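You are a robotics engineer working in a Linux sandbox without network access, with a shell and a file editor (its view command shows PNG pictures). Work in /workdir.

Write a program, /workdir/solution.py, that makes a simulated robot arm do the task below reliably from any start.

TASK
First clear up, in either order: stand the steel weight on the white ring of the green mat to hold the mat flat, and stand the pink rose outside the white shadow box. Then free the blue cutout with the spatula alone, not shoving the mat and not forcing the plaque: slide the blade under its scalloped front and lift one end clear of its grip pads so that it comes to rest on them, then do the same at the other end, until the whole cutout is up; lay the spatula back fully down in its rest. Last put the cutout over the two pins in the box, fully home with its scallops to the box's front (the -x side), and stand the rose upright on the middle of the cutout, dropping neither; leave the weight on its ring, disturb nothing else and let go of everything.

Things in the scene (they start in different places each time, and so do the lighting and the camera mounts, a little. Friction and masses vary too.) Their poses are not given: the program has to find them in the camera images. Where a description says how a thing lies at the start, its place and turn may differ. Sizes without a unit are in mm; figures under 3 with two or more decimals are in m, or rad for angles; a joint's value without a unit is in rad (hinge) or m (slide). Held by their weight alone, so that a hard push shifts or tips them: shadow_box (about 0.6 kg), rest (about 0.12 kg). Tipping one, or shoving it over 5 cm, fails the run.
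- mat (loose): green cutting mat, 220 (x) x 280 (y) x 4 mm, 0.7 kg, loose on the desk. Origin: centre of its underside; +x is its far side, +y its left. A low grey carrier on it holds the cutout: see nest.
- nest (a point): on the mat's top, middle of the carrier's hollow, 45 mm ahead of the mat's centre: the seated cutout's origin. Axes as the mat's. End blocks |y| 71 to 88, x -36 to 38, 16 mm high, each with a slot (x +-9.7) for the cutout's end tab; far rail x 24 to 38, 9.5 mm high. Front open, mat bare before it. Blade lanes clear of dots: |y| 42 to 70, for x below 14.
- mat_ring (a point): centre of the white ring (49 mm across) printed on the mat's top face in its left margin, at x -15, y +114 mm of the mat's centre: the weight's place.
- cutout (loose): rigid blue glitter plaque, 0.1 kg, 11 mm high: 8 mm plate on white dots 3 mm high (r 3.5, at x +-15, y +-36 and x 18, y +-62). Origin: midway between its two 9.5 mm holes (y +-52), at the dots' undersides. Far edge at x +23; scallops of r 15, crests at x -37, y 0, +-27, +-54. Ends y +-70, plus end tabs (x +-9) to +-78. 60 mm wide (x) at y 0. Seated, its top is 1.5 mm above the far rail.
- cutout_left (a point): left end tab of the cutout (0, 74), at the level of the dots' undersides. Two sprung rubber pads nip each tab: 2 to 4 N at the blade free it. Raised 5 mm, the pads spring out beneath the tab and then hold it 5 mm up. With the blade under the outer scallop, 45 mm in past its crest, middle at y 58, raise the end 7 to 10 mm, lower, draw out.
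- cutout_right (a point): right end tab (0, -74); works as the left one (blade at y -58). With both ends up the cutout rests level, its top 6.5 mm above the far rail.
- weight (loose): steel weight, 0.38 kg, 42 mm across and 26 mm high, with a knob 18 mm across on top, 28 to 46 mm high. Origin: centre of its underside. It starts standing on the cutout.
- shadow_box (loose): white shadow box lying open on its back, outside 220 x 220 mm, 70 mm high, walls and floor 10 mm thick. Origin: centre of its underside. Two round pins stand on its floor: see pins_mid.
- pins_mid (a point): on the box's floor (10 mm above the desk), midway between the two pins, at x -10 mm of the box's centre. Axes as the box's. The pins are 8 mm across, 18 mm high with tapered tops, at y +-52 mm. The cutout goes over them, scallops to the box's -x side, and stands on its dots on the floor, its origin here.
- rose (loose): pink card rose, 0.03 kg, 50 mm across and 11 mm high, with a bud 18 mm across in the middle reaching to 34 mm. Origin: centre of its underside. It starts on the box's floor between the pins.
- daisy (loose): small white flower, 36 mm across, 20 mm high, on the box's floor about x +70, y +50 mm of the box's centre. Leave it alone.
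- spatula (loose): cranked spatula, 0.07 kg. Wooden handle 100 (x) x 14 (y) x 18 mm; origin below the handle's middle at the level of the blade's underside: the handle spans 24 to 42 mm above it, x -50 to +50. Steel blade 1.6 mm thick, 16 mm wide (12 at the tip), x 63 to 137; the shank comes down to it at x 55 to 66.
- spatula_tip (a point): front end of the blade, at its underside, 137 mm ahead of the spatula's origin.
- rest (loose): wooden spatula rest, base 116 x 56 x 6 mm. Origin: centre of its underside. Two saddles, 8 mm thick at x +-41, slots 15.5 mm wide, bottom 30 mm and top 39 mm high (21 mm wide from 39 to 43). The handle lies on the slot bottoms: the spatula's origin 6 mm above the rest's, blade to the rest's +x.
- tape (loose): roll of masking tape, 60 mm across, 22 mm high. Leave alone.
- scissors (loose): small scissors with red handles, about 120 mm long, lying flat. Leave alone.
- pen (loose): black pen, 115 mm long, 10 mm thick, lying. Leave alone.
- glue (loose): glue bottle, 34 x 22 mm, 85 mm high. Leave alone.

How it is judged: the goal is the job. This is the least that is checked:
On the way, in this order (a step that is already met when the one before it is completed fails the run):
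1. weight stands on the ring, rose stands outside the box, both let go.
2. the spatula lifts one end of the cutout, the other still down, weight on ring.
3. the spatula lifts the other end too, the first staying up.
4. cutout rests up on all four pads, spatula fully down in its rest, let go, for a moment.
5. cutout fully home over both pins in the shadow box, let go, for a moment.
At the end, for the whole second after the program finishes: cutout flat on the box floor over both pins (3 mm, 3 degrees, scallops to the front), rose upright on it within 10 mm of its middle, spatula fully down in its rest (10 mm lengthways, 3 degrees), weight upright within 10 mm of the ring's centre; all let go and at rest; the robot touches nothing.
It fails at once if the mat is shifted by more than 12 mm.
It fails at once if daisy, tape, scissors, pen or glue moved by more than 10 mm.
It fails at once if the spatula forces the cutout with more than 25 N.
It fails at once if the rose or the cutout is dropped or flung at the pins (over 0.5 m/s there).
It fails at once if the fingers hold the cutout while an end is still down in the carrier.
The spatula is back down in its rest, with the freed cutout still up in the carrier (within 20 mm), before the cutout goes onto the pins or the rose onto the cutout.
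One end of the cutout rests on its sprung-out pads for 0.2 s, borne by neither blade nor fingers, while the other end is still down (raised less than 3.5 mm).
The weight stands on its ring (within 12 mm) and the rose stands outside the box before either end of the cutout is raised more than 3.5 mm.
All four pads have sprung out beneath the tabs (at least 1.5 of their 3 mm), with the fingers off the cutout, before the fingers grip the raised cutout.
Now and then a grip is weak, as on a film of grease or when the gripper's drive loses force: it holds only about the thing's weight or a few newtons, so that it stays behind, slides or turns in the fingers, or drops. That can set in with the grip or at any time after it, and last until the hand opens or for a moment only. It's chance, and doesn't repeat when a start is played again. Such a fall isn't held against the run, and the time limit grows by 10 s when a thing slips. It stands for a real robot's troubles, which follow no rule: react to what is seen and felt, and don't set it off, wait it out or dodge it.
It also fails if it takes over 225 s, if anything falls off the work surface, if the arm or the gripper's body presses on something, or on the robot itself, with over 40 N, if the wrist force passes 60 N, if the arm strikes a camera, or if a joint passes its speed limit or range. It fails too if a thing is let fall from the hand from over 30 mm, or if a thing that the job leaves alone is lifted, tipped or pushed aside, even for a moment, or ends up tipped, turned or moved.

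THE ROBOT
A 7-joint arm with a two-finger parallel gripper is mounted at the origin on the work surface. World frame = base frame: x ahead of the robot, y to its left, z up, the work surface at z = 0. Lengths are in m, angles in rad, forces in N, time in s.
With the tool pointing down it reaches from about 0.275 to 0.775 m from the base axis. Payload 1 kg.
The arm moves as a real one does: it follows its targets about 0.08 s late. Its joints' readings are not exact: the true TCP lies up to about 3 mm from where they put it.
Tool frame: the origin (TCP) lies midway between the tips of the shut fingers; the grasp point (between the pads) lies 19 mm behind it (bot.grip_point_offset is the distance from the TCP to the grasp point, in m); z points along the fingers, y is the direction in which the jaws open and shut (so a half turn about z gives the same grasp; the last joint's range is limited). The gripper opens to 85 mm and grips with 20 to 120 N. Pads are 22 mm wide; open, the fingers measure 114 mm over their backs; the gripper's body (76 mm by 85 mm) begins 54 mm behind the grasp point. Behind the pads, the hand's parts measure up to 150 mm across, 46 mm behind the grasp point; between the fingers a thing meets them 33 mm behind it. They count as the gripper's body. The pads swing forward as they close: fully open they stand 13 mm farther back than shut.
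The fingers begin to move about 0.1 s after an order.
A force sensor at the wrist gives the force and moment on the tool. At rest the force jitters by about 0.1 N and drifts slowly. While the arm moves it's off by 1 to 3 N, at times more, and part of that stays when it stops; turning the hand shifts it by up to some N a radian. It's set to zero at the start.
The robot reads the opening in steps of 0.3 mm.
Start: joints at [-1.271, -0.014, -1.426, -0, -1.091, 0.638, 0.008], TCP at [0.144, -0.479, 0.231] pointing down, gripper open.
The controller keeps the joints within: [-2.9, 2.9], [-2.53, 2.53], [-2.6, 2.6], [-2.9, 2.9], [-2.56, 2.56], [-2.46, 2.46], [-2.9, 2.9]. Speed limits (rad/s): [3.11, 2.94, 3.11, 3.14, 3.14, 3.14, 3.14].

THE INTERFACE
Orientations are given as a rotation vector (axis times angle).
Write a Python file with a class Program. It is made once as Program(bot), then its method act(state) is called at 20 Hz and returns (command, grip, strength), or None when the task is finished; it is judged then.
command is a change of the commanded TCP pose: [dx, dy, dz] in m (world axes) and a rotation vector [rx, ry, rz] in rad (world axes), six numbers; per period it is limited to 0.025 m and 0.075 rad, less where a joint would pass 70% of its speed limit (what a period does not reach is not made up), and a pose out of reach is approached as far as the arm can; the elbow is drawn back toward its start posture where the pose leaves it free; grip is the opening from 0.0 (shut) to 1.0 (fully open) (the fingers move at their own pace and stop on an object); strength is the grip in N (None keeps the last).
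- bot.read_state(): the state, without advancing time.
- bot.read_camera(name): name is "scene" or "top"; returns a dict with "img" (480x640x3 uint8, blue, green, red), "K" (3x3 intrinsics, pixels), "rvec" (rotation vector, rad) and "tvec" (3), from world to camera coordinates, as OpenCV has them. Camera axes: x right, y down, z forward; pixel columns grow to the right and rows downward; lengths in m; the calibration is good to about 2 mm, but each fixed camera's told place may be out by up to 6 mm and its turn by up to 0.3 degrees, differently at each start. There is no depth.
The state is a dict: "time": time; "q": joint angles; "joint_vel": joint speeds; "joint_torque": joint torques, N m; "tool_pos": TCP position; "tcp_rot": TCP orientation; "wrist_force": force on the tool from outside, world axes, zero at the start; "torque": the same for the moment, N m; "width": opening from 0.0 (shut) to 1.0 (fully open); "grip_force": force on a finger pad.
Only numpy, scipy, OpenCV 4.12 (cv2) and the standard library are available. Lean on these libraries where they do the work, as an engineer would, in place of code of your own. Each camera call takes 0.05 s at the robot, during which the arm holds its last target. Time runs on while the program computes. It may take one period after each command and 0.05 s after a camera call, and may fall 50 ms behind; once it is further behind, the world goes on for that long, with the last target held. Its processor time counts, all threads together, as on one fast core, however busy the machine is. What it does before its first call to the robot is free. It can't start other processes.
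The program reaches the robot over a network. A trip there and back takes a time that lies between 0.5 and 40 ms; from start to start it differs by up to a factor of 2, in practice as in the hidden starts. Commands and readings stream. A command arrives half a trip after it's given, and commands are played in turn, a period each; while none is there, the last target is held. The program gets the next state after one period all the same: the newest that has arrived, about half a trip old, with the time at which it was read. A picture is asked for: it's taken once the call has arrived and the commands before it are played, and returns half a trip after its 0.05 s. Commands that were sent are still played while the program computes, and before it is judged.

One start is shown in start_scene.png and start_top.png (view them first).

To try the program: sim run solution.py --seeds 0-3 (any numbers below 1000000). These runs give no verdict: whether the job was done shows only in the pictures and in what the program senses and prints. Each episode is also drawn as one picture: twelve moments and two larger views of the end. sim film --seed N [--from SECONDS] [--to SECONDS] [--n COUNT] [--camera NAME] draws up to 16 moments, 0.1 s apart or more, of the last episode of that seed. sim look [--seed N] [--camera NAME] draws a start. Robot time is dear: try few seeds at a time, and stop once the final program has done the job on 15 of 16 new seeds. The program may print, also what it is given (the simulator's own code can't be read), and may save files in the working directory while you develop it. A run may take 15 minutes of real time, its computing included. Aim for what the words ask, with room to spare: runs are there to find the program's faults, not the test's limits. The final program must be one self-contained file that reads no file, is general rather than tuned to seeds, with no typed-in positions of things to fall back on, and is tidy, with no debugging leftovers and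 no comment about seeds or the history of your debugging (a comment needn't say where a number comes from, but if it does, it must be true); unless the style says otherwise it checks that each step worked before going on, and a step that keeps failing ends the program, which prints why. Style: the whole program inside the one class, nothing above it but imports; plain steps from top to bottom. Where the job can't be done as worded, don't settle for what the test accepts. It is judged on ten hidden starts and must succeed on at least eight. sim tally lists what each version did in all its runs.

View /workdir/start_scene.png

View /workdir/start_top.png

```bash
cd /workdir; ls -la; sim --help; sim run --help; sim film --help; sim look --help; nproc; python3 -c "import cv2,scipy,numpy;print(cv2.__version__,scipy.__version__,numpy.__version__)"; python3 -c "import matplotlib"
```

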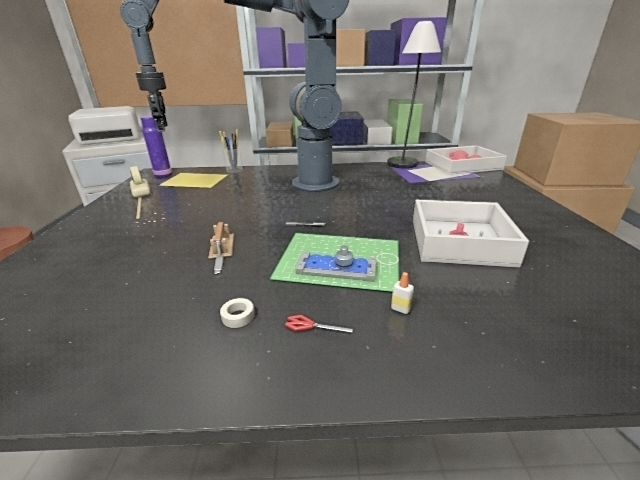

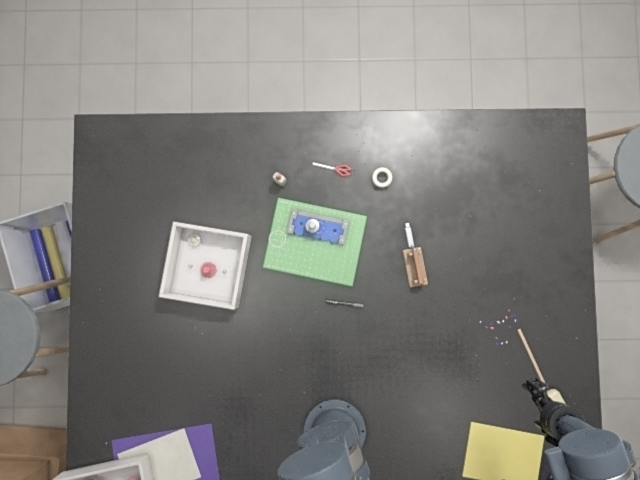

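```text
total 764
drwxr-xr-x  3 agent agent   4096 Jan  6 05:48 .
drwxr-xr-x 23 root  root    4096 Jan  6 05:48 ..
drwxr-xr-x  2 agent agent   4096 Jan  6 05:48 pics
-rw-r--r--  1 agent agent 411955 Jan  1  1970 start_scene.png
-rw-r--r--  1 agent agent 353875 Jan  1  1970 start_top.png
usage: sim [-h] {run,look,film,tally} ...

positional arguments:
  {run,look,film,tally}

options:
  -h, --help            show this help message and exit
usage: sim run [-h] [--seeds SEEDS] [--film] program

positional arguments:
  program

options:
  -h, --help     show this help message and exit
  --seeds SEEDS
  --film
usage: sim film [-h] [--seed SEED] [--from START] [--to STOP] [--n N]
                [--camera CAMERA]

options:
  -h, --help       show this help message and exit
  --seed SEED
  --from START
  --to STOP
  --n N
  --camera CAMERA
usage: sim look [-h] [--seed SEED] [--camera CAMERA]

options:
  -h, --help       show this help message and exit
  --seed SEED
  --camera CAMERA
4
4.12.0 1.16.1 2.3.5
Traceback (most recent call last):
  File "<string>", line 1, in <module>
    import matplotlib
ModuleNotFoundError: No module named 'matplotlib'
```

```bash
cd /workdir; mkdir -p data dev; cat > dev/grab.py <<'E'
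import numpy as np, pickle, time, os
class Program:
    def __init__(s, bot):
        s.bot=bot
    def act(s, st):
        d={'st':st,'gpo':s.bot.grip_point_offset}
        for n in ('top','scene'):
            d[n]=[s.bot.read_camera(n) for i in range(4)]
        print(st, s.bot.grip_point_offset, [a for a in dir(s.bot) if a[0]!='_'])
        for n in ('top','scene'):
            print(n,{k:v for k,v in d[n][0].items() if k!='img'})
        tag='%08x'%(abs(hash(d['top'][0]['tvec'].tobytes()))%2**32)
        print('TAG',tag)
        pickle.dump(d,open('data/s_%s.pkl'%tag,'wb'))
        return None
E
time sim run dev/grab.py --seeds 0-1; ls data pics; sim tally
```

```text
seed 0: ran (1.92 s)
  peaks (forces smoothed over 0.04 s; joint_speed as a share of its limit): {'wrist_N': 0.07, 'joint_speed': 0.0}
  printed:
    {'time': 0.0, 'q': array([-1.27140731e+00, -1.37485984e-02, -1.42675013e+00,  5.80310599e-05,
           -1.09149204e+00,  6.38380626e-01,  7.61385959e-03]), 'joint_vel': array([-0.00221431, -0.00061684, -0.00134037,  0.00052267,  0.00066948,
            0.00244724,  0.00034593]), 'joint_torque': array([-7.35045082e-03, -3.56972273e+01,  3.65450626e+01, -1.06023483e+00,
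            1.93567129e+00,  5.39660806e-03,  7.11180731e-03]), 'tool_pos': array([ 0.14375958, -0.47854387,  0.23069266]), 'tcp_rot': array([-2.52013983e+00,  1.87442019e+00,  1.57076996e-03]), 'wrist_force': array([0., 0., 0.]), 'torque': array([-0.002476  , -0.00160157, -0.0037243 ]), 'grip_force': 0.0, 'width': 1.0004683840749413} 0.0187 ['MotionError', 'grip_point_offset', 'read_camera', 'read_state']
    top {'K': array([[442.52163022,   0.        , 323.37130017],
           [  0.        , 442.52163022, 244.65909804],
           [  0.        ,   0.        ,   1.        ]]), 'rvec': array([ 2.17089167, -2.18675841,  0.09478082]), 'tvec': array([0.01914192, 0.57741993, 1.30076416])}
    scene {'K': array([[325.05453982,   0.        , 321.86485186],
           [  0.        , 325.05453982, 240.41363728],
           [  0.        ,   0.        ,   1.        ]]), 'rvec': array([ 1.62699283,  1.53125906, -0.8680541 ]), 'tvec': array([-0.0651038 , -0.25338171,  1.27365292])}
    TAG ca676cf3
seed 1: ran (1.93 s)
  peaks (forces smoothed over 0.04 s; joint_speed as a share of its limit): {'wrist_N': 0.07, 'joint_speed': 0.0}
  printed:
    {'time': 0.0, 'q': array([-1.27139844e+00, -1.37404760e-02, -1.42676249e+00,  4.92090345e-05,
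           -1.09148954e+00,  6.38404069e-01,  7.59634148e-03]), 'joint_vel': array([-0.00190892,  0.00015873,  0.00264401,  0.00232933,  0.00093163,
            0.00086204,  0.00094424]), 'joint_torque': array([-6.31394238e-03, -3.56895147e+01,  3.65487703e+01, -1.05105383e+00,
            1.94254158e+00,  8.35878954e-03,  6.99104863e-03]), 'tool_pos': array([ 0.14375697, -0.4785331 ,  0.23068268]), 'tcp_rot': array([-2.52014923e+00,  1.87437828e+00,  1.63132409e-03]), 'wrist_force': array([0., 0., 0.]), 'torque': array([ 0.00367517, -0.00840863,  0.00248778]), 'grip_force': 0.0, 'width': 1.0004683840749413} 0.0187 ['MotionError', 'grip_point_offset', 'read_camera', 'read_state']
    top {'K': array([[442.52163022,   0.        , 323.37130017],
           [  0.        , 442.52163022, 244.65909804],
           [  0.        ,   0.        ,   1.        ]]), 'rvec': array([ 2.1503793 , -2.1944087 ,  0.09909835]), 'tvec': array([0.04176186, 0.57221191, 1.31841202])}
    scene {'K': array([[325.05453982,   0.        , 321.86485186],
           [  0.        , 325.05453982, 240.41363728],
           [  0.        ,   0.        ,   1.        ]]), 'rvec': array([ 1.62409847,  1.46403944, -0.86603661]), 'tvec': array([-0.09937473, -0.23709278,  1.26535935])}
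    TAG 992e79a4
2 run
data:
s_992e79a4.pkl
s_ca676cf3.pkl

pics:
version 1, dev/grab.py: 2 runs, on seeds 0-1; peak wrist force 0 N, highest fall 0 mm, largest shift of a thing to be left alone 0 mm
The program as it stands hasn't run.

real	0m12.106s
user	0m0.063s
sys	0m0.043s
```

```bash
cd /workdir; mv data/s_ca676cf3.pkl data/s0.pkl; mv data/s_992e79a4.pkl data/s1.pkl; sim run dev/grab.py --seeds 2-11 > /tmp/o.txt; i=2; for t in $(grep TAG /tmp/o.txt | awk '{print $2}'); do mv data/s_$t.pkl data/s$i.pkl; i=$((i+1)); done; ls data
cat > dev/v.py <<'E'
import pickle,cv2,numpy as np
D=[pickle.load(open(f'data/s{i}.pkl','rb')) for i in range(12)]
for n,(a,b,c,e) in dict(top=(110,390,100,540),scene=(150,370,120,600)).items():
    t=[d[n][0]['img'][a:b,c:e] for d in D]
    cv2.imwrite(f'pics/all_{n}.png',np.vstack([np.hstack(t[i:i+3]) for i in range(0,12,3)]))
for d in D:
  for n in('top','scene'):
    c=d[n][0];R=cv2.Rodrigues(c['rvec'])[0];print(n,(-R.T@c['tvec']).round(3),c['K'][0],np.std(c['img'].astype(float)-d[n][1]['img']).round(2),end=' ')
  print()
E
python3 dev/v.py
```

View /workdir/pics/all_top.png

View /workdir/pics/all_scene.png

```text
s0.pkl
s1.pkl
s10.pkl
s11.pkl
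s2.pkl
s3.pkl
s4.pkl
s5.pkl
s6.pkl
s7.pkl
s8.pkl
s9.pkl
top [0.465 0.018 1.345] [442.52163022   0.         323.37130017] 1.99 scene [ 1.227 -0.016  0.429] [325.05453982   0.         321.86485186] 2.96 
top [0.447 0.028 1.366] [442.52163022   0.         323.37130017] 1.99 scene [ 1.23  -0.038  0.39 ] [325.05453982   0.         321.86485186] 3.11 
top [0.459 0.045 1.371] [442.52163022   0.         323.37130017] 2.11 scene [ 1.247 -0.01   0.415] [325.05453982   0.         321.86485186] 2.89 
top [0.472 0.029 1.372] [442.52163022   0.         323.37130017] 2.09 scene [ 1.246 -0.026  0.416] [325.05453982   0.         321.86485186] 2.85 
top [0.449 0.015 1.37 ] [442.52163022   0.         323.37130017] 1.97 scene [ 1.243e+00 -1.000e-03  4.150e-01] [325.05453982   0.         321.86485186] 3.14 
top [0.457 0.04  1.357] [442.52163022   0.         323.37130017] 2.15 scene [ 1.234 -0.029  0.415] [325.05453982   0.         321.86485186] 2.97 
top [0.485 0.014 1.36 ] [442.52163022   0.         323.37130017] 1.99 scene [ 1.229 -0.022  0.421] [325.05453982   0.         321.86485186] 3.21 
top [0.444 0.019 1.35 ] [442.52163022   0.         323.37130017] 2.01 scene [ 1.222 -0.034  0.39 ] [325.05453982   0.         321.86485186] 2.76 
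top [0.479 0.037 1.362] [442.52163022   0.         323.37130017] 2.03 scene [ 1.261 -0.017  0.389] [325.05453982   0.         321.86485186] 3.08 
top [0.458 0.028 1.371] [442.52163022   0.         323.37130017] 2.03 scene [ 1.235 -0.009  0.402] [325.05453982   0.         321.86485186] 2.83 
top [0.484 0.019 1.376] [442.52163022   0.         323.37130017] 2.05 scene [ 1.231 -0.012  0.413] [325.05453982   0.         321.86485186] 3.05 
top [0.454 0.02  1.377] [442.52163022   0.         323.37130017] 1.92 scene [ 1.222 -0.     0.414] [325.05453982   0.         321.86485186] 3.1
```

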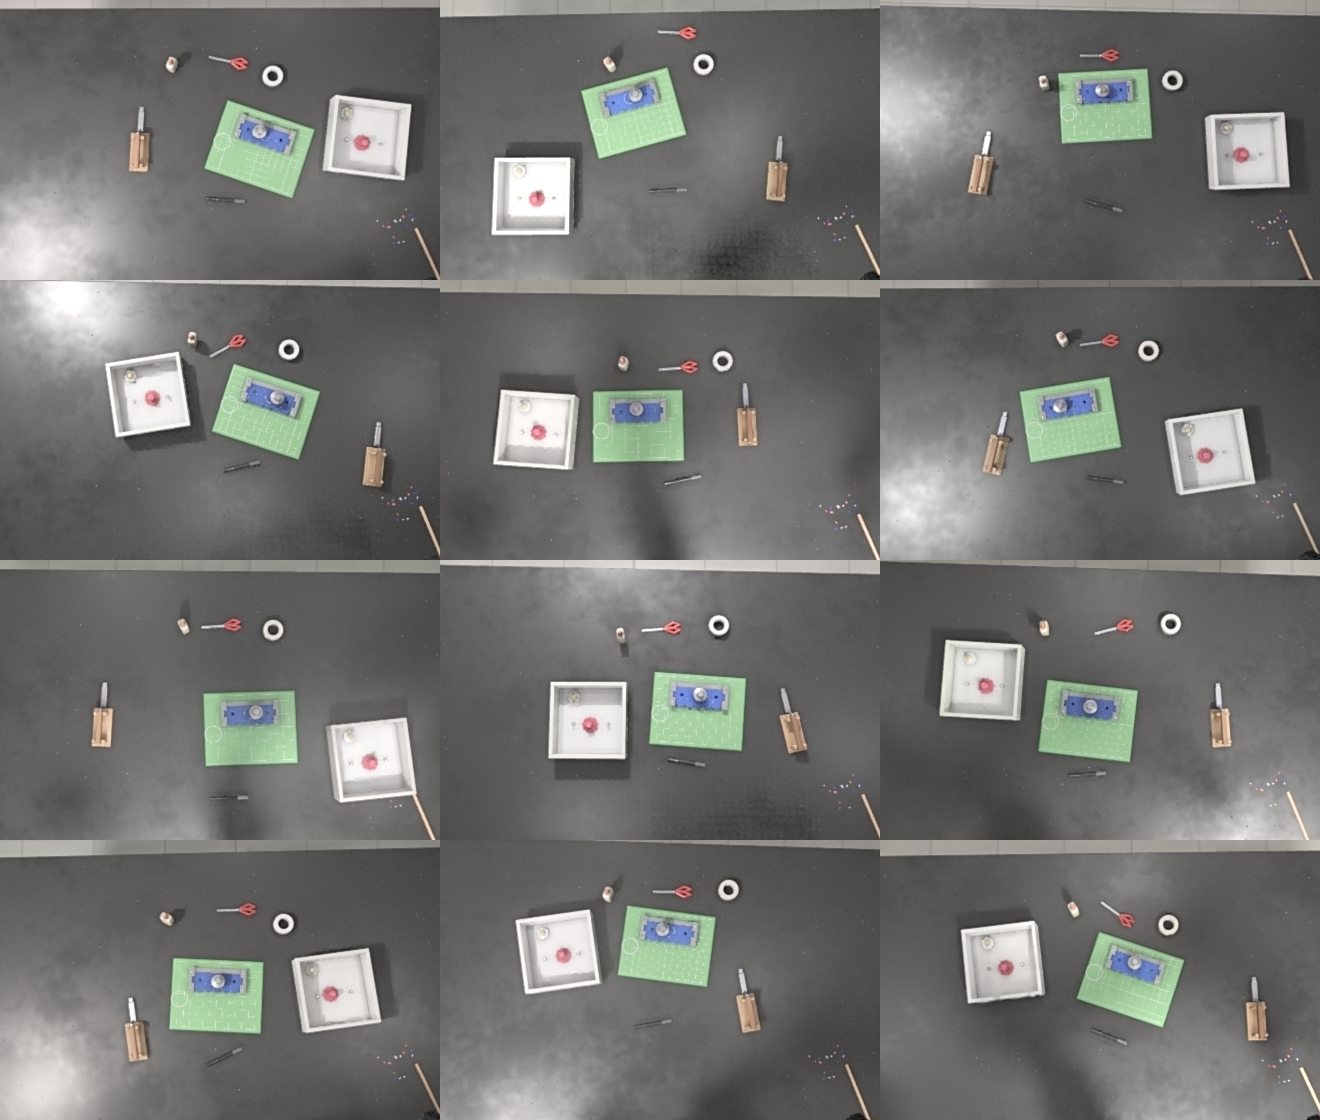

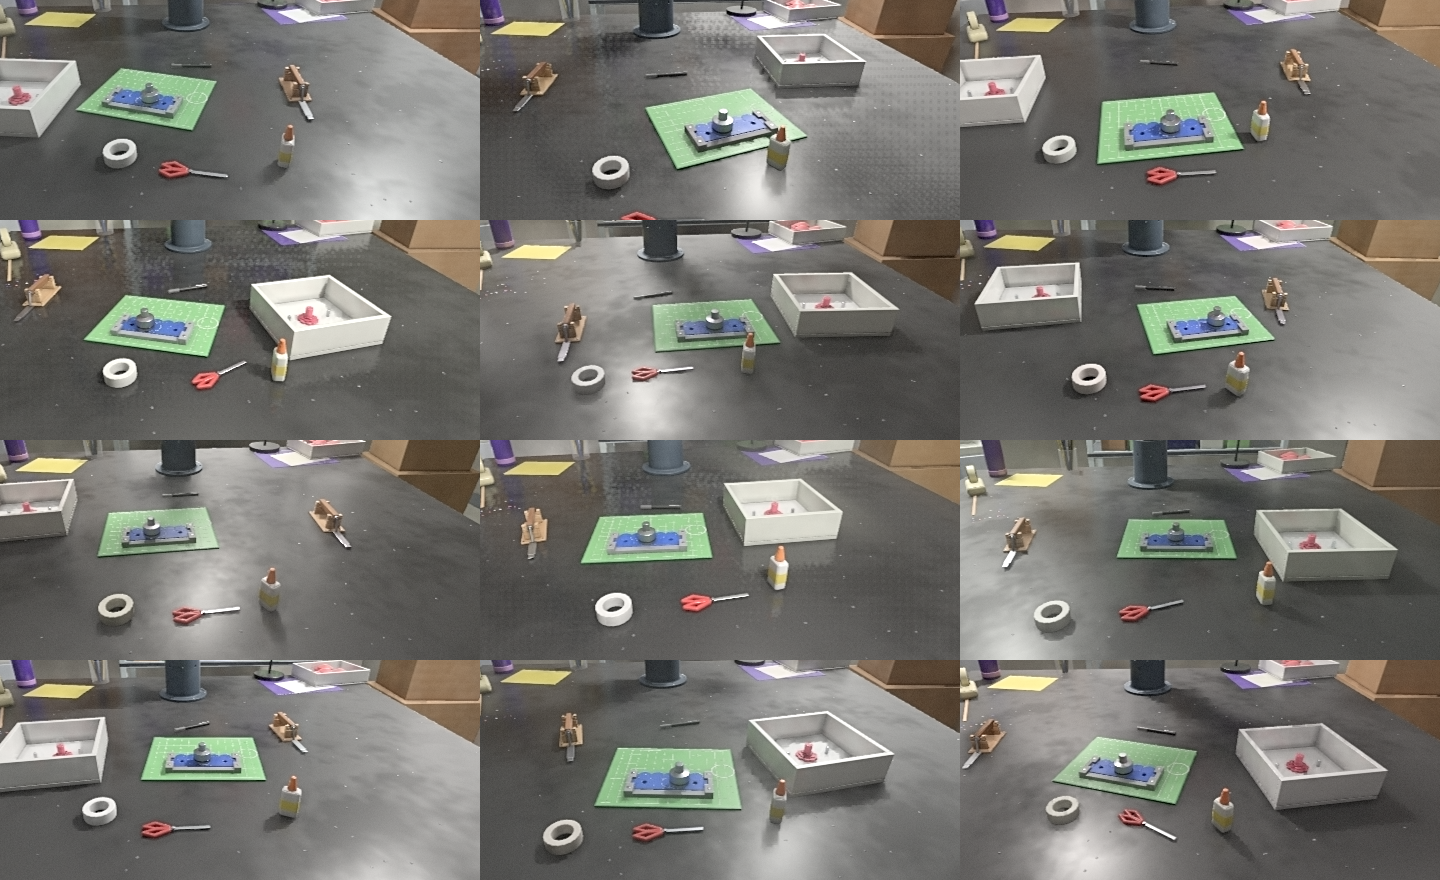

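```bash
cd /workdir; cat > dev/v2.py <<'E'
import pickle,cv2,numpy as np
D=[pickle.load(open(f'data/s{i}.pkl','rb')) for i in range(12)]
def av(d,n): return np.mean([c['img'] for c in d[n]],0).astype(np.uint8)
a=av(D[0],'top')[190:320,215:525]; b=av(D[3],'top')[165:325,195:505]
cv2.imwrite('pics/z1.png',cv2.resize(np.vstack([a,b]),None,fx=5,fy=5,interpolation=cv2.INTER_CUBIC))
a=av(D[10],'scene')[190:320,190:540]; b=av(D[4],'scene')[190:320,190:540]
cv2.imwrite('pics/z2.png',cv2.resize(np.vstack([a,b]),None,fx=4.5,fy=4.5,interpolation=cv2.INTER_CUBIC))
E
python3 dev/v2.py
```

View /workdir/pics/z1.png

View /workdir/pics/z2.png

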